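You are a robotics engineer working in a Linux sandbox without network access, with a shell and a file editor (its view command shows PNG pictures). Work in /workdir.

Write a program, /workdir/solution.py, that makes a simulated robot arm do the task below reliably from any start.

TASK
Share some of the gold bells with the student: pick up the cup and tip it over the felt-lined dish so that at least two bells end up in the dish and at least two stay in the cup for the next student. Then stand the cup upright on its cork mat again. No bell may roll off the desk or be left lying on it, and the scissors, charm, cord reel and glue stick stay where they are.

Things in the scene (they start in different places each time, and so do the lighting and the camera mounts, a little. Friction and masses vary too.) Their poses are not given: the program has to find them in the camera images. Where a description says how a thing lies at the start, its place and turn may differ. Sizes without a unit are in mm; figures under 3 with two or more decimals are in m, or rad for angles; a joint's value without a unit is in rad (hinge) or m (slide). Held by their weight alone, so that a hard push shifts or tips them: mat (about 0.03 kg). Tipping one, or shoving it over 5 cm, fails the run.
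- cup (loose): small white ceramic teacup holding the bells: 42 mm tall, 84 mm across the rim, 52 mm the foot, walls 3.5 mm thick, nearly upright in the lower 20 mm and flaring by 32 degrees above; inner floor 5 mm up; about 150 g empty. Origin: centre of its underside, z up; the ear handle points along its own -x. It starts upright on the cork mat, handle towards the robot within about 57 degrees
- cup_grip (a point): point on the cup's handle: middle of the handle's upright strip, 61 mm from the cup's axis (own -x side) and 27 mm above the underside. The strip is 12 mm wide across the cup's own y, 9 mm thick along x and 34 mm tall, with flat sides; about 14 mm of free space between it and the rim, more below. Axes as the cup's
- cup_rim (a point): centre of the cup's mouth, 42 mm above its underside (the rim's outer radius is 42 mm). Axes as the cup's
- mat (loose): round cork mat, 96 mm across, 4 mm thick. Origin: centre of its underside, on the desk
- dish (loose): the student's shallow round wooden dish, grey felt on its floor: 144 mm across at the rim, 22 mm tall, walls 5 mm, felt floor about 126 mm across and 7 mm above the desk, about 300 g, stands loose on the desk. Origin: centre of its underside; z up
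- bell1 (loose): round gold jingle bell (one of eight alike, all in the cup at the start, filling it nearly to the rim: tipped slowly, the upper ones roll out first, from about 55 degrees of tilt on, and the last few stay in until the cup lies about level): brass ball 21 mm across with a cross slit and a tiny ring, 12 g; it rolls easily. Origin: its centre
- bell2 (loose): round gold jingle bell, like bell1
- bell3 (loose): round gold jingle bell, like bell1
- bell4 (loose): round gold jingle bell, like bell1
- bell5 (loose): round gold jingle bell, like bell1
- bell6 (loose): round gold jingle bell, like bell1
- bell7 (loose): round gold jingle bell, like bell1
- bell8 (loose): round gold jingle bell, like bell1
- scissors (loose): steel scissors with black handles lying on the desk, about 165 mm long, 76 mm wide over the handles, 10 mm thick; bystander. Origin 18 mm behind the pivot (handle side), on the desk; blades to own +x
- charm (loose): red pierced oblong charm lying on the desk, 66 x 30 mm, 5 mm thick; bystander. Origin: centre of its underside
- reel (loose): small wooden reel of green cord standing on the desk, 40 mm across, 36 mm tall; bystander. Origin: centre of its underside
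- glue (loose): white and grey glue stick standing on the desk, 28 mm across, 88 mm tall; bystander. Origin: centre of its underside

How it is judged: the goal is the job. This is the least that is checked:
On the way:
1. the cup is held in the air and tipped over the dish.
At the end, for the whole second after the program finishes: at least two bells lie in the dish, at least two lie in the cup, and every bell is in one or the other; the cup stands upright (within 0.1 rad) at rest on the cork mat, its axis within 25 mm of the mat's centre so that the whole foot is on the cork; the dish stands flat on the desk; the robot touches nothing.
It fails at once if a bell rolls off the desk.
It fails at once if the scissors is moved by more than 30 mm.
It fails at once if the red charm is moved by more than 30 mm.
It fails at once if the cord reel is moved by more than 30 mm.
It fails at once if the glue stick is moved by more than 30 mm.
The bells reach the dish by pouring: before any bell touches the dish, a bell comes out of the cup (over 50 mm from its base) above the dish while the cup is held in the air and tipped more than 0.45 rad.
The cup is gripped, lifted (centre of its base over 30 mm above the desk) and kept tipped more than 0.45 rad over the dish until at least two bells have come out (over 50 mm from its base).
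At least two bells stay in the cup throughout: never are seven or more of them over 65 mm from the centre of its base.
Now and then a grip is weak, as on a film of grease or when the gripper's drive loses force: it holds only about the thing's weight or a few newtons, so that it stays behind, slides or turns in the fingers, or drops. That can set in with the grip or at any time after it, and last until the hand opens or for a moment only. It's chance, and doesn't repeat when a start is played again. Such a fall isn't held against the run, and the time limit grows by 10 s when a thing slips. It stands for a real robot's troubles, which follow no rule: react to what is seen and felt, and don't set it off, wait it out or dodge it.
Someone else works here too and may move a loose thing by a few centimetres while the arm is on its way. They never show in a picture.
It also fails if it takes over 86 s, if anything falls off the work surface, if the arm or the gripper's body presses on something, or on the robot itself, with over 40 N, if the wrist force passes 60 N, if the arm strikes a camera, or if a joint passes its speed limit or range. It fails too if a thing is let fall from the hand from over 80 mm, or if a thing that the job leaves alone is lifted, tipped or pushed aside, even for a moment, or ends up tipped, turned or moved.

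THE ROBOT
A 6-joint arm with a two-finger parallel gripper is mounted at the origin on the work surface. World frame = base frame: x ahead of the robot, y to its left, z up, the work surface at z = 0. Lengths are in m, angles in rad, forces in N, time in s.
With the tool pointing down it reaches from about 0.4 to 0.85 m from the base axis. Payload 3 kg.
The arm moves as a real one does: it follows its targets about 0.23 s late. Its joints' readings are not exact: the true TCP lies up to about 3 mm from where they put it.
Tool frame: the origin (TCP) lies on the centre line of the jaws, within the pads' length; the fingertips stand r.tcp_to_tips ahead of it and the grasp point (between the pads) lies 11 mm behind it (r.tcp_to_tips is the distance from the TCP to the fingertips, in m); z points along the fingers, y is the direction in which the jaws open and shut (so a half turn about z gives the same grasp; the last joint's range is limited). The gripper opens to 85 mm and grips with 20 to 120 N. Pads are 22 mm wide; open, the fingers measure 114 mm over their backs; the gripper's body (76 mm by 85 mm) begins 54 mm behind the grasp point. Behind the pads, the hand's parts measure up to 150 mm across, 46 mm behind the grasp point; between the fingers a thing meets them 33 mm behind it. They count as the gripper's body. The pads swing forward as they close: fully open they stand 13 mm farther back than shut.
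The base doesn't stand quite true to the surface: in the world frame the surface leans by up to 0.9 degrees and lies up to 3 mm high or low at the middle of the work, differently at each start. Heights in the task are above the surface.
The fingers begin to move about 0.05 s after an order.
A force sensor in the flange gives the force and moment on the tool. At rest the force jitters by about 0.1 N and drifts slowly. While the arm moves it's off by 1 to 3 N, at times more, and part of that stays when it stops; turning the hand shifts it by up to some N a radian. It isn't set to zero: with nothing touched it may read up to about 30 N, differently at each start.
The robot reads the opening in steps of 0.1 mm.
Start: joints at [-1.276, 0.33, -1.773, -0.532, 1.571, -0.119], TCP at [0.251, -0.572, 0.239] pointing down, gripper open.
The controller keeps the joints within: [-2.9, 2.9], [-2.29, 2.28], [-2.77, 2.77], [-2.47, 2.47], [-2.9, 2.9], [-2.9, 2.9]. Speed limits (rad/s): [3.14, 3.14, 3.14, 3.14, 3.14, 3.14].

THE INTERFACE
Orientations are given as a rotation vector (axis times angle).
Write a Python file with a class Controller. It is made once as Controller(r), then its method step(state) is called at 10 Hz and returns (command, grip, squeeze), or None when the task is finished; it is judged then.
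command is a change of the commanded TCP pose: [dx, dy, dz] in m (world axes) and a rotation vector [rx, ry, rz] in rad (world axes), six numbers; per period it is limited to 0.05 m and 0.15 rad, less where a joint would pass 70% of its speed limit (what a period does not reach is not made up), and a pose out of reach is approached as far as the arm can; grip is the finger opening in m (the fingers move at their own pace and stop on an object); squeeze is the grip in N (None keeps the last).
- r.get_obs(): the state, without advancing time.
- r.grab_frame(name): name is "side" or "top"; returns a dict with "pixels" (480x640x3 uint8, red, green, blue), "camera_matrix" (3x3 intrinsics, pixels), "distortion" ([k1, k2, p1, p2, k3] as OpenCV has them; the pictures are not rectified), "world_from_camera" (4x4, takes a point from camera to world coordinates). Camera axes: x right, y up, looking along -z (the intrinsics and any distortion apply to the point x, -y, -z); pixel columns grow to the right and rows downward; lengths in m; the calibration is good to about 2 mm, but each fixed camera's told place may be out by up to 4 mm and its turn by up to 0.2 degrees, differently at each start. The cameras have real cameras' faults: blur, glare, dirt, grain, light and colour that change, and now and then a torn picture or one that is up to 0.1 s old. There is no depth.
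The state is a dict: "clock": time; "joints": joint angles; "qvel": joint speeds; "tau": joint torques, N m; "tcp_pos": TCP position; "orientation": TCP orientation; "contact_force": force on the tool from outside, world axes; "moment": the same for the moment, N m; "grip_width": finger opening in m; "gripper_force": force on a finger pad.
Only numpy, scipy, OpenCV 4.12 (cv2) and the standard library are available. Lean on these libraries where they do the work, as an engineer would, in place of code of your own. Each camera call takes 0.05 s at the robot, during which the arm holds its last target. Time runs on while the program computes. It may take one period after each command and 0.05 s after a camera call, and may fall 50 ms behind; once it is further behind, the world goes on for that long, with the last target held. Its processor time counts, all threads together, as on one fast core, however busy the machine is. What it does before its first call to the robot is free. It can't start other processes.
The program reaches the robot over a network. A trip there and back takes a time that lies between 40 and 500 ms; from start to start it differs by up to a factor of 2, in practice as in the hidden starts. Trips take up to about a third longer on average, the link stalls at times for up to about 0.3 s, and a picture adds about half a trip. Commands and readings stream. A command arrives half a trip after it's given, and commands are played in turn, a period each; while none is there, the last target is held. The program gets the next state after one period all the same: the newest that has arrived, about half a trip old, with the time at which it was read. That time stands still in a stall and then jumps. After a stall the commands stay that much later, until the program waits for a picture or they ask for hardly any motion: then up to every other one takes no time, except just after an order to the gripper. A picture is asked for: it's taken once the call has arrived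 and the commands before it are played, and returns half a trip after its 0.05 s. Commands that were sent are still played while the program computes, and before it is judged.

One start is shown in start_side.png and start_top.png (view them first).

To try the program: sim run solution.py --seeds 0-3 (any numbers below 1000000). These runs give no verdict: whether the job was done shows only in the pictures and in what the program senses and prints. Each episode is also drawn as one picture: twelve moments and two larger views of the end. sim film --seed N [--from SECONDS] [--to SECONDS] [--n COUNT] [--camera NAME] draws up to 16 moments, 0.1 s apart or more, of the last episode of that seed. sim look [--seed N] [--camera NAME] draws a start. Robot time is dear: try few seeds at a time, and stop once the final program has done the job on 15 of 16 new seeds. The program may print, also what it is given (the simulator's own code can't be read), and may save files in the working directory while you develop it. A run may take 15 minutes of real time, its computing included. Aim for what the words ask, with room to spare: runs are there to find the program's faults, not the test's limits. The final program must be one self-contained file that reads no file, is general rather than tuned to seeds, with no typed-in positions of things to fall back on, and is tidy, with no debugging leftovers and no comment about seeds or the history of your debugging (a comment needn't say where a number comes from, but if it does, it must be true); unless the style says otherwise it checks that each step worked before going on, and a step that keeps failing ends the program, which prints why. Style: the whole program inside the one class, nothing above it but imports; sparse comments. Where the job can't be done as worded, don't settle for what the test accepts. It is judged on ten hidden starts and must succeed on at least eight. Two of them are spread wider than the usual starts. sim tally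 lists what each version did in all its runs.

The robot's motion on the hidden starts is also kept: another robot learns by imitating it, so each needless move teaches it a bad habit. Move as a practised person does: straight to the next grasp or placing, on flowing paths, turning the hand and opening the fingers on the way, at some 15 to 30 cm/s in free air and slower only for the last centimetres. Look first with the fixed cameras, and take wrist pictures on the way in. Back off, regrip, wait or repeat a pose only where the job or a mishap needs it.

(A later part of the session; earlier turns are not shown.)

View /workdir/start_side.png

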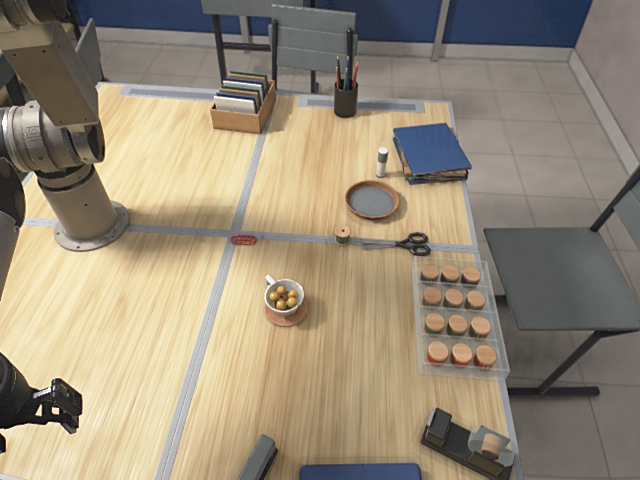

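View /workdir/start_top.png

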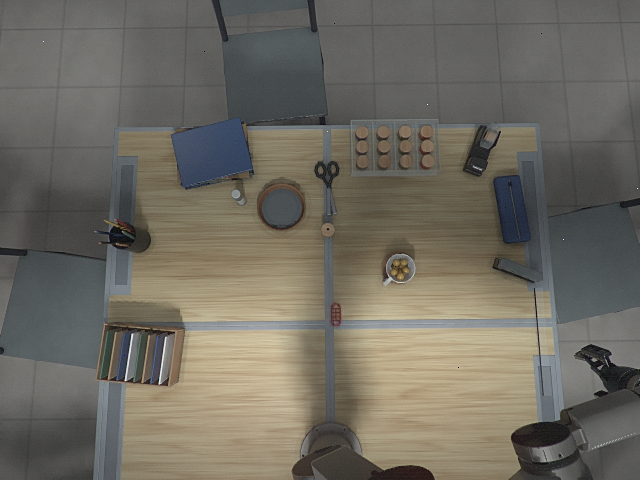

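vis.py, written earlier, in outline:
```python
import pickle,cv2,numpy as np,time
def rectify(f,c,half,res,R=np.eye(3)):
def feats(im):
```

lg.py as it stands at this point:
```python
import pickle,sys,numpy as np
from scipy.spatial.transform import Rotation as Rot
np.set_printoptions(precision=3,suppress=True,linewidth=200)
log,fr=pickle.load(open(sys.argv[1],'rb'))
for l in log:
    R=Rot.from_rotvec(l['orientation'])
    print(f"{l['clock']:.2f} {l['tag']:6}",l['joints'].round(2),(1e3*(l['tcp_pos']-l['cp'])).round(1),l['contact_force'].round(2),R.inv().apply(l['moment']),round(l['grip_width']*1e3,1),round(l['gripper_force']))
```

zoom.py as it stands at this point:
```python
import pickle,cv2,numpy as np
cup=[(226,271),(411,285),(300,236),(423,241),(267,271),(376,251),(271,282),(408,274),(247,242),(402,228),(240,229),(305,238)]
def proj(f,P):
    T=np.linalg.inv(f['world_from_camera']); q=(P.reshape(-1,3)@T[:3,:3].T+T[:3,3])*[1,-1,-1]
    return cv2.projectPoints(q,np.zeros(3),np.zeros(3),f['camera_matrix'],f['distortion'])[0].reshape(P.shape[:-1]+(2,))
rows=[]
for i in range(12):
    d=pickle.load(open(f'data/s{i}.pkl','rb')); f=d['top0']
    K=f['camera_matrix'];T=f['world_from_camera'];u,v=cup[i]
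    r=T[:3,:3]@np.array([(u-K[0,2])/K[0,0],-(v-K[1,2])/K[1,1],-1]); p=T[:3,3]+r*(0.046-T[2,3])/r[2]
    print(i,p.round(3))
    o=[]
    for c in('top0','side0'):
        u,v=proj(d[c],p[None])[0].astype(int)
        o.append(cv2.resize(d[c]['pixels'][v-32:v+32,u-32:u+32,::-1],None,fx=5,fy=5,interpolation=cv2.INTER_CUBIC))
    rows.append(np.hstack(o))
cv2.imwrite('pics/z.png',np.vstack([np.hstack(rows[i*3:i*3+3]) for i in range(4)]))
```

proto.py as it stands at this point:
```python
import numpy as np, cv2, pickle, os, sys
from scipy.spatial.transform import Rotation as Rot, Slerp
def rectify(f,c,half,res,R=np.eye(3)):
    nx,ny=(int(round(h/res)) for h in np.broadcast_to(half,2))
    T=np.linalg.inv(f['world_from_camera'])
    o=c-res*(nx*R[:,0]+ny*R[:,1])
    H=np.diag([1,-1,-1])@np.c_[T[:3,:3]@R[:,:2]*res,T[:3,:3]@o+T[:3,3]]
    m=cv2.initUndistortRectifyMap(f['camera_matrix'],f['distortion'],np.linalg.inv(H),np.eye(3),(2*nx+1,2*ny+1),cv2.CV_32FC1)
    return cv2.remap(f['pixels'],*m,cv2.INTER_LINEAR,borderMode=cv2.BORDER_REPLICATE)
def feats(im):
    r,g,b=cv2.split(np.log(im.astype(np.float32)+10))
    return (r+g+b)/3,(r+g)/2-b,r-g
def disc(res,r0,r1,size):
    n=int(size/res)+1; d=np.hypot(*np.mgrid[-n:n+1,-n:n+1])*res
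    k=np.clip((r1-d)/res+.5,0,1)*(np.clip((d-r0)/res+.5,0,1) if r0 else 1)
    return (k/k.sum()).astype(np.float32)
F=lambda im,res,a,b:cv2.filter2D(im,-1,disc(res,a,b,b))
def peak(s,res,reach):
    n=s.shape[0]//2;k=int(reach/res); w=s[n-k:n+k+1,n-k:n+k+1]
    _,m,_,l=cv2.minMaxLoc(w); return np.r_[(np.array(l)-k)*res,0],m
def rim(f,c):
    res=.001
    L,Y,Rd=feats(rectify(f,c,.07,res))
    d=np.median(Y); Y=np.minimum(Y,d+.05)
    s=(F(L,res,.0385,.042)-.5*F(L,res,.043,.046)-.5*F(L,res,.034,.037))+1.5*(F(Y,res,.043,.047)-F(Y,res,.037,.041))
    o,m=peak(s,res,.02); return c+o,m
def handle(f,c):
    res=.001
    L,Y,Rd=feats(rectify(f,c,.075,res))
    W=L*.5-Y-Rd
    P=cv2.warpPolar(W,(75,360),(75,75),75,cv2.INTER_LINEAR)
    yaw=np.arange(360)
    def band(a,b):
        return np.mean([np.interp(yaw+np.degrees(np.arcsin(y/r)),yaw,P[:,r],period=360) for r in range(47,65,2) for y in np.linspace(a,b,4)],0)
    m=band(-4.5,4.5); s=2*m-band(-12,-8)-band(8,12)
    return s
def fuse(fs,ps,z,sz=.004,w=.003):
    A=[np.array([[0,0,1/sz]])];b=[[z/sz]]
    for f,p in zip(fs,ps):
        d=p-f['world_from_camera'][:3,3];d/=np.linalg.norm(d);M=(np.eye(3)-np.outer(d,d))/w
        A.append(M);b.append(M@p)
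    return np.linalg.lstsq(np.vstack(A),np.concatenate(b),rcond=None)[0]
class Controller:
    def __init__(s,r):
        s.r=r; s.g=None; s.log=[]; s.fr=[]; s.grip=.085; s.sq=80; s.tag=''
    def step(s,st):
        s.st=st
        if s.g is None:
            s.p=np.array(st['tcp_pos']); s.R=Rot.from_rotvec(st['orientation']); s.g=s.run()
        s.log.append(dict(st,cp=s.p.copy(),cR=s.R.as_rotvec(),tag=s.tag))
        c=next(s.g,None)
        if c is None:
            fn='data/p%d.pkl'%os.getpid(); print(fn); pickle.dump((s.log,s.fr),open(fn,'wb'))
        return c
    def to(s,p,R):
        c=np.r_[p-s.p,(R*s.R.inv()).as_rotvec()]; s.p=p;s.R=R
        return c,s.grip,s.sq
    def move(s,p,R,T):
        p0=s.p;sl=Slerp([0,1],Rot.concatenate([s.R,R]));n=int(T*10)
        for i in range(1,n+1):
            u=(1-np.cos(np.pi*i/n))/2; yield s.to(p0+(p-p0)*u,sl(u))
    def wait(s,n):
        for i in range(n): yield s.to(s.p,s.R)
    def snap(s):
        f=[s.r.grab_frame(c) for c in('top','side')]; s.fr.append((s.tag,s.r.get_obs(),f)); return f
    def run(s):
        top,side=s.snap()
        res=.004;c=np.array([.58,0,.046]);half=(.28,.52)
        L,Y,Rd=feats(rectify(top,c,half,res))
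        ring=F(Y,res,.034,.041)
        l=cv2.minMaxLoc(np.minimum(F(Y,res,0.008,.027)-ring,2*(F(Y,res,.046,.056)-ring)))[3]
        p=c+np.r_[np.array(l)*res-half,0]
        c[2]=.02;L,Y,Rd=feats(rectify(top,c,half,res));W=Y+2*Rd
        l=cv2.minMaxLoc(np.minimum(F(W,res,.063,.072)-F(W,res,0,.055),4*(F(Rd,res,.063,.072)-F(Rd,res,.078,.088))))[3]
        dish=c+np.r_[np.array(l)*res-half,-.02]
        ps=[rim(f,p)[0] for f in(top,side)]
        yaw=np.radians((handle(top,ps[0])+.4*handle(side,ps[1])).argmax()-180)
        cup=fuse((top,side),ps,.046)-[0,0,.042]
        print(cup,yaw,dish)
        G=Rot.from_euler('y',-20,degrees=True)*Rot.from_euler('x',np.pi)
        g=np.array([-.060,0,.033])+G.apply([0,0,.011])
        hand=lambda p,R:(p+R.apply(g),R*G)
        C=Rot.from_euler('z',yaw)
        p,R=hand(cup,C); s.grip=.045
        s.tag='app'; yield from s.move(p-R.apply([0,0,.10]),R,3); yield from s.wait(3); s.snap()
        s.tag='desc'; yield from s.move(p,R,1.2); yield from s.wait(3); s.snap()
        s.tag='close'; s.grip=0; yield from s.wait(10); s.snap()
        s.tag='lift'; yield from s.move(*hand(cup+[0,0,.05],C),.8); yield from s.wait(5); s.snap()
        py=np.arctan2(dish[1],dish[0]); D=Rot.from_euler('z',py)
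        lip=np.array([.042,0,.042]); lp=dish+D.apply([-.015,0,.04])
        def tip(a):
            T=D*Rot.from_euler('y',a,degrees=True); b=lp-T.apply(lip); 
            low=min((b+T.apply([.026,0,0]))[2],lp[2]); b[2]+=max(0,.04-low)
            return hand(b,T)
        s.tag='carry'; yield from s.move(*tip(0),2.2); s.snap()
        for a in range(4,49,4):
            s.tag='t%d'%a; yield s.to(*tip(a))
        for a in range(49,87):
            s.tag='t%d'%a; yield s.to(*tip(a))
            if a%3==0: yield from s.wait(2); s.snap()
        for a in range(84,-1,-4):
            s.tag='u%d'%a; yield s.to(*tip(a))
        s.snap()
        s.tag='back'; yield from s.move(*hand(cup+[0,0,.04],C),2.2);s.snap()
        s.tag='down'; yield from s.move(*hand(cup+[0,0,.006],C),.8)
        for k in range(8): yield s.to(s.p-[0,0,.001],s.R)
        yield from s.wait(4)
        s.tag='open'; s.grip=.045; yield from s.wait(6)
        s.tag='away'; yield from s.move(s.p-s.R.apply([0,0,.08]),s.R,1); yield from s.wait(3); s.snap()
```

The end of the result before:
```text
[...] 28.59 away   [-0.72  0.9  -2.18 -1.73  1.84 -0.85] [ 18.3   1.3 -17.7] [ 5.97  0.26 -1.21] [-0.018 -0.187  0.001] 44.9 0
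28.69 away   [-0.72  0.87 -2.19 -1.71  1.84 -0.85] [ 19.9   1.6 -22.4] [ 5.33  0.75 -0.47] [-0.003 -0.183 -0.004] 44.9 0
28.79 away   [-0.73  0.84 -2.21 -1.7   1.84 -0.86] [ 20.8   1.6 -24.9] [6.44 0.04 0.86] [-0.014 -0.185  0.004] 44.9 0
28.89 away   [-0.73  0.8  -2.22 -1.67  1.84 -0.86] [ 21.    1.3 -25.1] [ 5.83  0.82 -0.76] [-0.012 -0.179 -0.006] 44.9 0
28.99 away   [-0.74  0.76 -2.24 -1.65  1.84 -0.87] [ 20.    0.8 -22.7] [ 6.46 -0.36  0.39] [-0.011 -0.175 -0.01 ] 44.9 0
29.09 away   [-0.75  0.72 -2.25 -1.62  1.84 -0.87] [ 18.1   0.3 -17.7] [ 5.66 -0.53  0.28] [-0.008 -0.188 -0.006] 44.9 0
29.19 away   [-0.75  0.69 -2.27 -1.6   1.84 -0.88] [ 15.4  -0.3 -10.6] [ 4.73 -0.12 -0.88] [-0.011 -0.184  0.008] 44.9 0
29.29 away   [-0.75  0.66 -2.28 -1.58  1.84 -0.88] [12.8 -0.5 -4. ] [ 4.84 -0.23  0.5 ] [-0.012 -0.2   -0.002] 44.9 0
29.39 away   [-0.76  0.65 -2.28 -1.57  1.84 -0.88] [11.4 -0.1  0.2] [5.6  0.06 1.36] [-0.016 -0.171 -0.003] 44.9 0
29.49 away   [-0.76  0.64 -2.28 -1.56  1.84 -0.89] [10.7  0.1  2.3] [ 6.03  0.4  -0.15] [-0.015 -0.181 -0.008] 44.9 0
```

```bash
cd /workdir; sim film --seed 4 --from 6.2 --to 9.2 --n 16 --camera side; cat > kin.py <<'E'
import pickle,numpy as np
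from scipy.spatial.transform import Rotation as Rot
from scipy.optimize import least_squares
log,fr=pickle.load(open('data/p3719.pkl','rb'))
Q=np.array([l['joints'] for l in log]);P=np.array([l['tcp_pos'] for l in log]);R=Rot.from_rotvec([l['orientation'] for l in log])
E=lambda a,q:Rot.from_euler(a,q)
import itertools
for s5,s6 in itertools.product((1,-1),(1,-1)):
    ph=Q[:,1]-Q[:,2]+Q[:,3]-np.pi/2
    M=E('z',Q[:,0])*E('y',ph)*E('x',s5*(Q[:,4]-np.pi/2))*E('z',s6*Q[:,5])*E('x',np.pi)
    print(s5,s6,(M.inv()*R).magnitude().max())
    M=E('z',Q[:,0])*E('y',ph)
    A=np.stack([np.tile([0,0,1.],(len(Q),1)),E('z',Q[:,0]).apply([0,1,0]),E('z',Q[:,0]).apply([1,0,0]),(E('z',Q[:,0])*E('y',Q[:,1])).apply([0,0,1]),(E('z',Q[:,0])*E('y',Q[:,1]-Q[:,2])).apply([0,0,1]),M.apply([1,0,0]),M.apply([0,0,1]),R.apply([0,0,1])],-1).reshape(-1,8)
x=np.linalg.lstsq(A,P.ravel(),rcond=None)[0];print(x.round(4),abs(A@x-P.ravel()).max())
from vis import *
ims=[]
for t,st,f in fr:
    if t[0]=='t':
        ims.append(np.vstack([cv2.putText(rectify(x,np.array([.53,.164,.02]),.12,.0015)[::-1,:,::-1].copy(),t,(2,14),0,.5,(0,0,255)) for x in f]))
cv2.imwrite('pics/z.png',np.hstack(ims))
E
python3 kin.py
```

View /workdir/pics/z.png

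```text
picture: /workdir/pics/part_0_4.png
1 1 1.825602642370299
1 -1 2.978748716992915e-13
-1 1 1.8856780911895452
-1 -1 0.5626356793448544
[0.2755 0.0742 0.     0.3619 0.3148 0.232  0.     0.2189] 8.881784197001252e-16
Traceback (most recent call last):
  File "/workdir/kin.py", line 18, in <module>
    if t[0]=='t':
       ~^^^
IndexError: string index out of range
```

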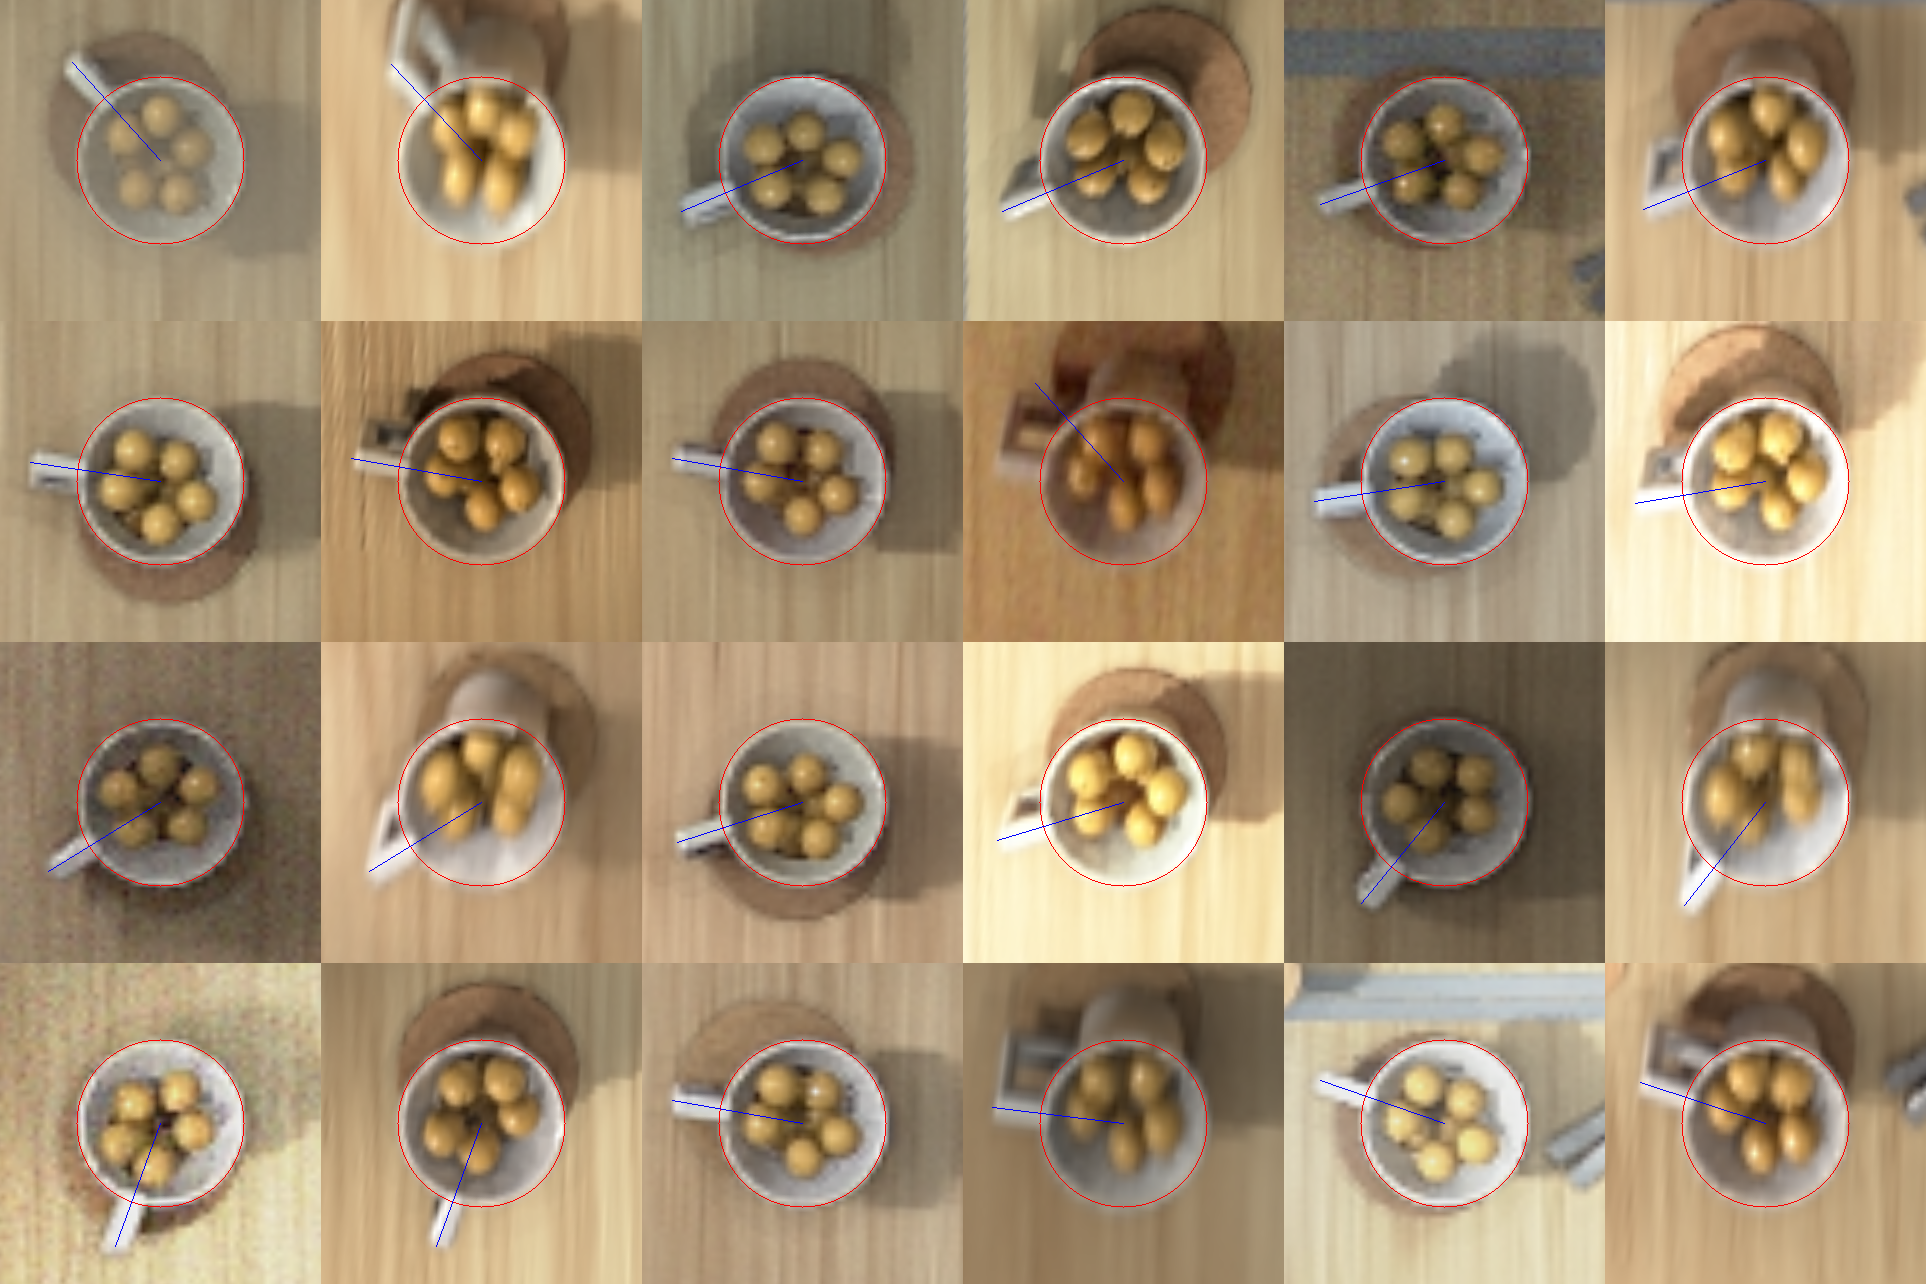

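```bash
cd /workdir; sed -i "s/t\[0\]=='t'/t[:1]=='t'/" kin.py; python3 kin.py
```

View /workdir/pics/z.png

View /workdir/pics/part_0_4.png

```text
1 1 1.825602642370299
1 -1 2.978748716992915e-13
-1 1 1.8856780911895452
-1 -1 0.5626356793448544
[0.2755 0.0742 0.     0.3619 0.3148 0.232  0.     0.2189] 8.881784197001252e-16
```

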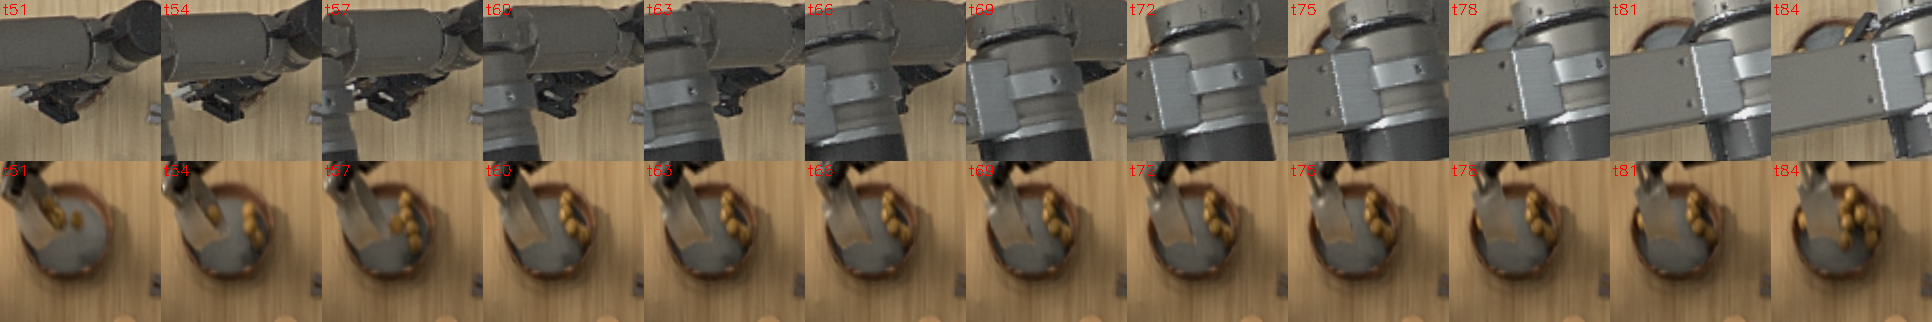

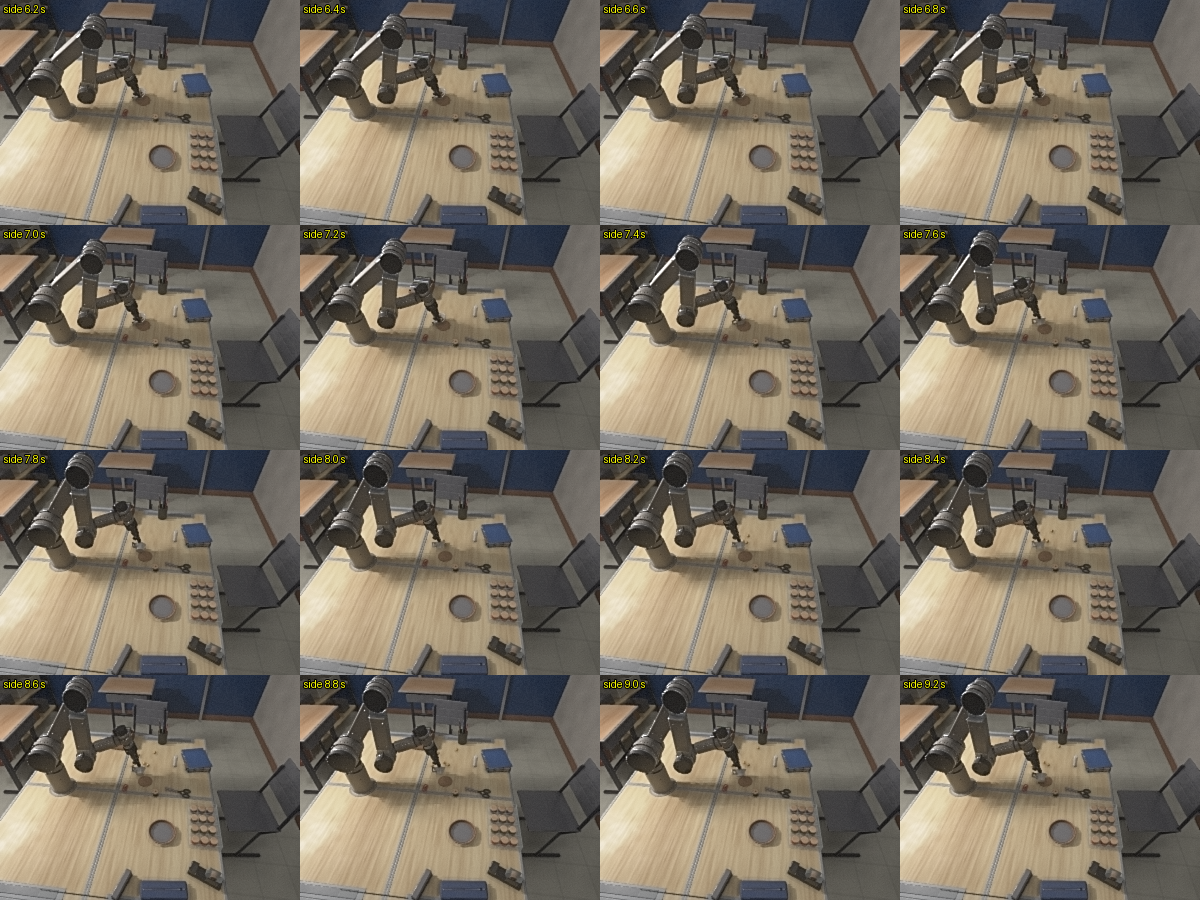

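```bash
cd /workdir; python3 -c "
import cv2,numpy as np
im=cv2.imread('pics/part_0_4.png')
t=[cv2.resize(im[225*(i//4)+70:225*(i//4)+125,300*(i%4)+115:300*(i%4)+175],None,fx=5,fy=5,interpolation=cv2.INTER_CUBIC) for i in range(16)]
cv2.imwrite('pics/z.png',np.vstack([np.hstack(t[i*4:i*4+4]) for i in range(4)]))"
sed "s/^        py=np.arctan2/        return\n        py=np.arctan2/" proto.py > proto2.py; sim run proto2.py --seeds 4 | tee log.txt; python3 lg.py $(grep -o 'data/p.*pkl' log.txt) | tail -42
```

View /workdir/pics/z.png

```text
seed 4: ran (9.72 s)
  peaks (forces smoothed over 0.04 s; joint_speed as a share of its limit): {'wrist_N': 7.72, 'joint_speed': 0.31}
  printed:
    [0.49455128 0.16809609 0.00444105] 0.15707963267948966 [ 0.648 -0.26   0.   ]
    data/p10258.pkl
seed 4 drawn, picture: /workdir/pics/film_15_4.png
1 run
3.23 app    [ 0.1   0.43 -2.69 -1.85  1.59 -0.03] [ 29.4 -32.9  30.3] [-12.92  -1.86  -5.45] [-0.02  -0.659  0.078] 45.1 0
3.33 app    [ 0.12  0.45 -2.68 -1.86  1.59 -0.02] [ 32.  -23.9  28.5] [-12.76  -3.05  -3.84] [-0.023 -0.641  0.086] 45.1 0
3.42 app    [ 0.13  0.46 -2.67 -1.87  1.58 -0.02] [ 33.5 -18.3  27.2] [-12.06  -3.44  -5.48] [-0.03  -0.645  0.082] 45.1 0
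3.52 app    [ 0.14  0.47 -2.66 -1.87  1.58 -0.01] [ 34.4 -15.5  26.4] [-14.34  -2.49  -4.88] [-0.008 -0.67   0.098] 45.1 0
3.88 desc   [ 0.14  0.47 -2.66 -1.87  1.58 -0.01] [ 34.7 -13.3  27.3] [-14.42  -1.86  -4.91] [-0.001 -0.671  0.103] 45.1 0
3.97 desc   [ 0.15  0.47 -2.66 -1.87  1.58 -0.01] [ 33.1 -13.5  31.7] [-14.32  -2.42  -4.95] [-0.004 -0.678  0.095] 45.1 0
3.97 desc   [ 0.15  0.47 -2.66 -1.87  1.58 -0.01] [ 30.4 -13.9  39.2] [-14.32  -2.42  -4.95] [-0.004 -0.678  0.095] 45.1 0
3.97 desc   [ 0.15  0.47 -2.66 -1.87  1.58 -0.01] [ 26.9 -14.5  48.9] [-14.32  -2.42  -4.95] [-0.004 -0.678  0.095] 45.1 0
4.28 desc   [ 0.15  0.5  -2.65 -1.9   1.58 -0.01] [ 24.7 -14.8  55.4] [-13.99  -2.71  -5.13] [-0.026 -0.674  0.09 ] 45.1 0
4.38 desc   [ 0.15  0.51 -2.65 -1.91  1.58 -0.01] [ 21.2 -15.3  65.4] [-14.41  -2.54  -4.64] [-0.022 -0.675  0.096] 45.1 0
4.47 desc   [ 0.15  0.54 -2.64 -1.93  1.58 -0.01] [ 18.8 -15.7  72.6] [-14.57  -2.31  -4.91] [-0.018 -0.668  0.091] 45.1 0
4.58 desc   [ 0.15  0.59 -2.63 -1.96  1.58 -0.01] [ 17.6 -15.9  76.4] [-14.14  -1.01  -4.76] [ 0.005 -0.667  0.087] 45.1 0
4.67 desc   [ 0.15  0.64 -2.62 -2.    1.58 -0.01] [ 17.7 -15.9  76.7] [-13.21  -1.78  -4.92] [ 0.007 -0.658  0.096] 45.1 0
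4.78 desc   [ 0.15  0.69 -2.6  -2.04  1.58 -0.01] [ 19.1 -15.7  73.3] [-13.42  -2.86  -4.08] [-0.014 -0.661  0.09 ] 45.1 0
4.88 desc   [ 0.15  0.75 -2.58 -2.07  1.58 -0.01] [ 21.6 -15.3  66.6] [-12.95  -0.88  -3.72] [-0.003 -0.653  0.1  ] 45.1 0
4.97 desc   [ 0.15  0.8  -2.56 -2.1   1.58 -0.01] [ 25.  -14.8  57.1] [-14.56  -2.26  -5.22] [-0.003 -0.67   0.1  ] 45.1 0
5.08 desc   [ 0.15  0.84 -2.54 -2.13  1.58 -0.01] [ 28.5 -14.2  47. ] [-14.59  -0.8   -5.29] [-0.001 -0.681  0.096] 45.1 0
5.17 desc   [ 0.15  0.88 -2.52 -2.14  1.58 -0.01] [ 31.3 -13.8  38.6] [-14.    -1.82  -4.62] [-0.01  -0.665  0.096] 45.1 0
5.28 desc   [ 0.15  0.9  -2.51 -2.16  1.58 -0.01] [ 33.2 -13.5  32.5] [-14.05  -2.81  -4.14] [-0.031 -0.673  0.088] 45.1 0
5.70 close  [ 0.15  0.93 -2.49 -2.17  1.58 -0.01] [ 35.3 -13.1  25.9] [-14.09  -2.29  -4.74] [ 0.    -0.682  0.097] 45.1 0
5.80 close  [ 0.15  0.93 -2.49 -2.17  1.58 -0.01] [ 35.5 -13.3  26. ] [-13.86  -5.31  -1.37] [-0.581 -0.464  0.129] 31.7 2
5.90 close  [ 0.15  0.93 -2.49 -2.17  1.58 -0.01] [ 35.9 -13.3  26.3] [-12.44  -4.05   0.59] [-0.37  -0.06   0.169] 16.8 4
6.00 close  [ 0.15  0.93 -2.49 -2.17  1.58 -0.01] [ 35.9 -13.2  26.3] [-12.14  -2.16  -1.55] [ 0.012 -0.116  0.176] 2.0 21
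6.10 close  [ 0.15  0.93 -2.49 -2.17  1.58 -0.01] [ 35.8 -13.2  26.3] [-14.19  -1.63  -2.62] [ 0.038 -0.543  0.107] 0.8 31
6.20 close  [ 0.15  0.93 -2.49 -2.17  1.58 -0.01] [ 35.8 -13.2  26.3] [-13.82  -1.88  -2.49] [ 0.033 -0.537  0.119] 0.8 31
6.30 close  [ 0.15  0.93 -2.49 -2.17  1.58 -0.01] [ 35.8 -13.2  26.3] [-13.96  -1.99  -2.55] [ 0.03  -0.539  0.111] 0.8 31
6.40 close  [ 0.15  0.93 -2.49 -2.17  1.58 -0.01] [ 35.7 -13.3  26. ] [-13.08  -4.95   1.98] [-0.446 -0.203  0.106] 0.8 33
6.50 close  [ 0.15  0.93 -2.49 -2.17  1.58 -0.01] [ 35.7 -13.3  25.9] [-13.07  -4.91   1.99] [-0.51  -0.163  0.107] 0.8 33
6.60 close  [ 0.15  0.93 -2.49 -2.17  1.58 -0.01] [ 35.7 -13.3  25.9] [-12.98  -4.92   2.34] [-0.52  -0.161  0.104] 0.8 33
6.95 lift   [ 0.15  0.93 -2.49 -2.17  1.58 -0.01] [ 35.7 -13.3  24. ] [-12.93  -5.17   2.2 ] [-0.524 -0.168  0.103] 0.8 33
7.05 lift   [ 0.15  0.93 -2.49 -2.17  1.58 -0.01] [ 35.7 -13.3  18.6] [-13.08  -5.     2.4 ] [-0.521 -0.164  0.103] 0.8 33
7.15 lift   [ 0.15  0.93 -2.49 -2.17  1.58 -0.01] [ 35.8 -13.2  10.8] [-14.73  -1.56  -4.33] [ 0.302 -0.734  0.115] 0.8 31
7.25 lift   [ 0.15  0.92 -2.49 -2.16  1.58 -0.01] [ 37.  -13.1   4.7] [-13.43  -1.13  -5.98] [ 0.177 -0.621  0.124] 0.7 26
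7.35 lift   [ 0.15  0.89 -2.5  -2.13  1.58 -0.01] [ 36.8 -13.1   1.5] [-14.26  -1.81  -7.04] [ 0.129 -0.841  0.085] 0.7 25
7.45 lift   [ 0.15  0.85 -2.51 -2.11  1.58 -0.01] [ 36.9 -13.1   1.5] [-14.59  -2.04  -7.77] [ 0.069 -0.779  0.086] 0.5 22
7.55 lift   [ 0.15  0.81 -2.52 -2.08  1.58 -0.01] [ 37.1 -13.1   4.7] [-13.98  -1.67  -6.31] [ 0.097 -0.808  0.087] 0.5 19
7.65 lift   [ 0.15  0.77 -2.53 -2.04  1.58 -0.01] [ 37.1 -13.1  10.9] [-14.26  -0.97  -7.7 ] [ 0.003 -0.825  0.082] 0.4 17
7.75 lift   [ 0.15  0.74 -2.53 -2.02  1.58 -0.01] [ 36.9 -13.1  17.3] [-13.52  -2.45  -8.11] [-0.083 -0.836  0.098] 0.3 12
7.85 lift   [ 0.15  0.72 -2.53 -2.    1.58 -0.01] [ 36.4 -13.2  21.5] [-13.49  -2.67  -7.37] [-0.104 -0.831  0.084] 0.3 10
7.95 lift   [ 0.15  0.71 -2.54 -1.99  1.58 -0.01] [ 36.  -13.2  23.7] [-14.15  -0.79  -7.7 ] [ 0.037 -0.799  0.102] 0.3 9
8.05 lift   [ 0.15  0.7  -2.54 -1.99  1.58 -0.01] [ 35.8 -13.2  24.8] [-13.59  -1.55  -7.61] [ 0.092 -0.785  0.101] 0.3 10
8.15 lift   [ 0.15  0.7  -2.54 -1.98  1.58 -0.01] [ 35.6 -13.3  25.3] [-13.92  -2.13  -7.99] [ 0.008 -0.778  0.099] 0.3 9
```

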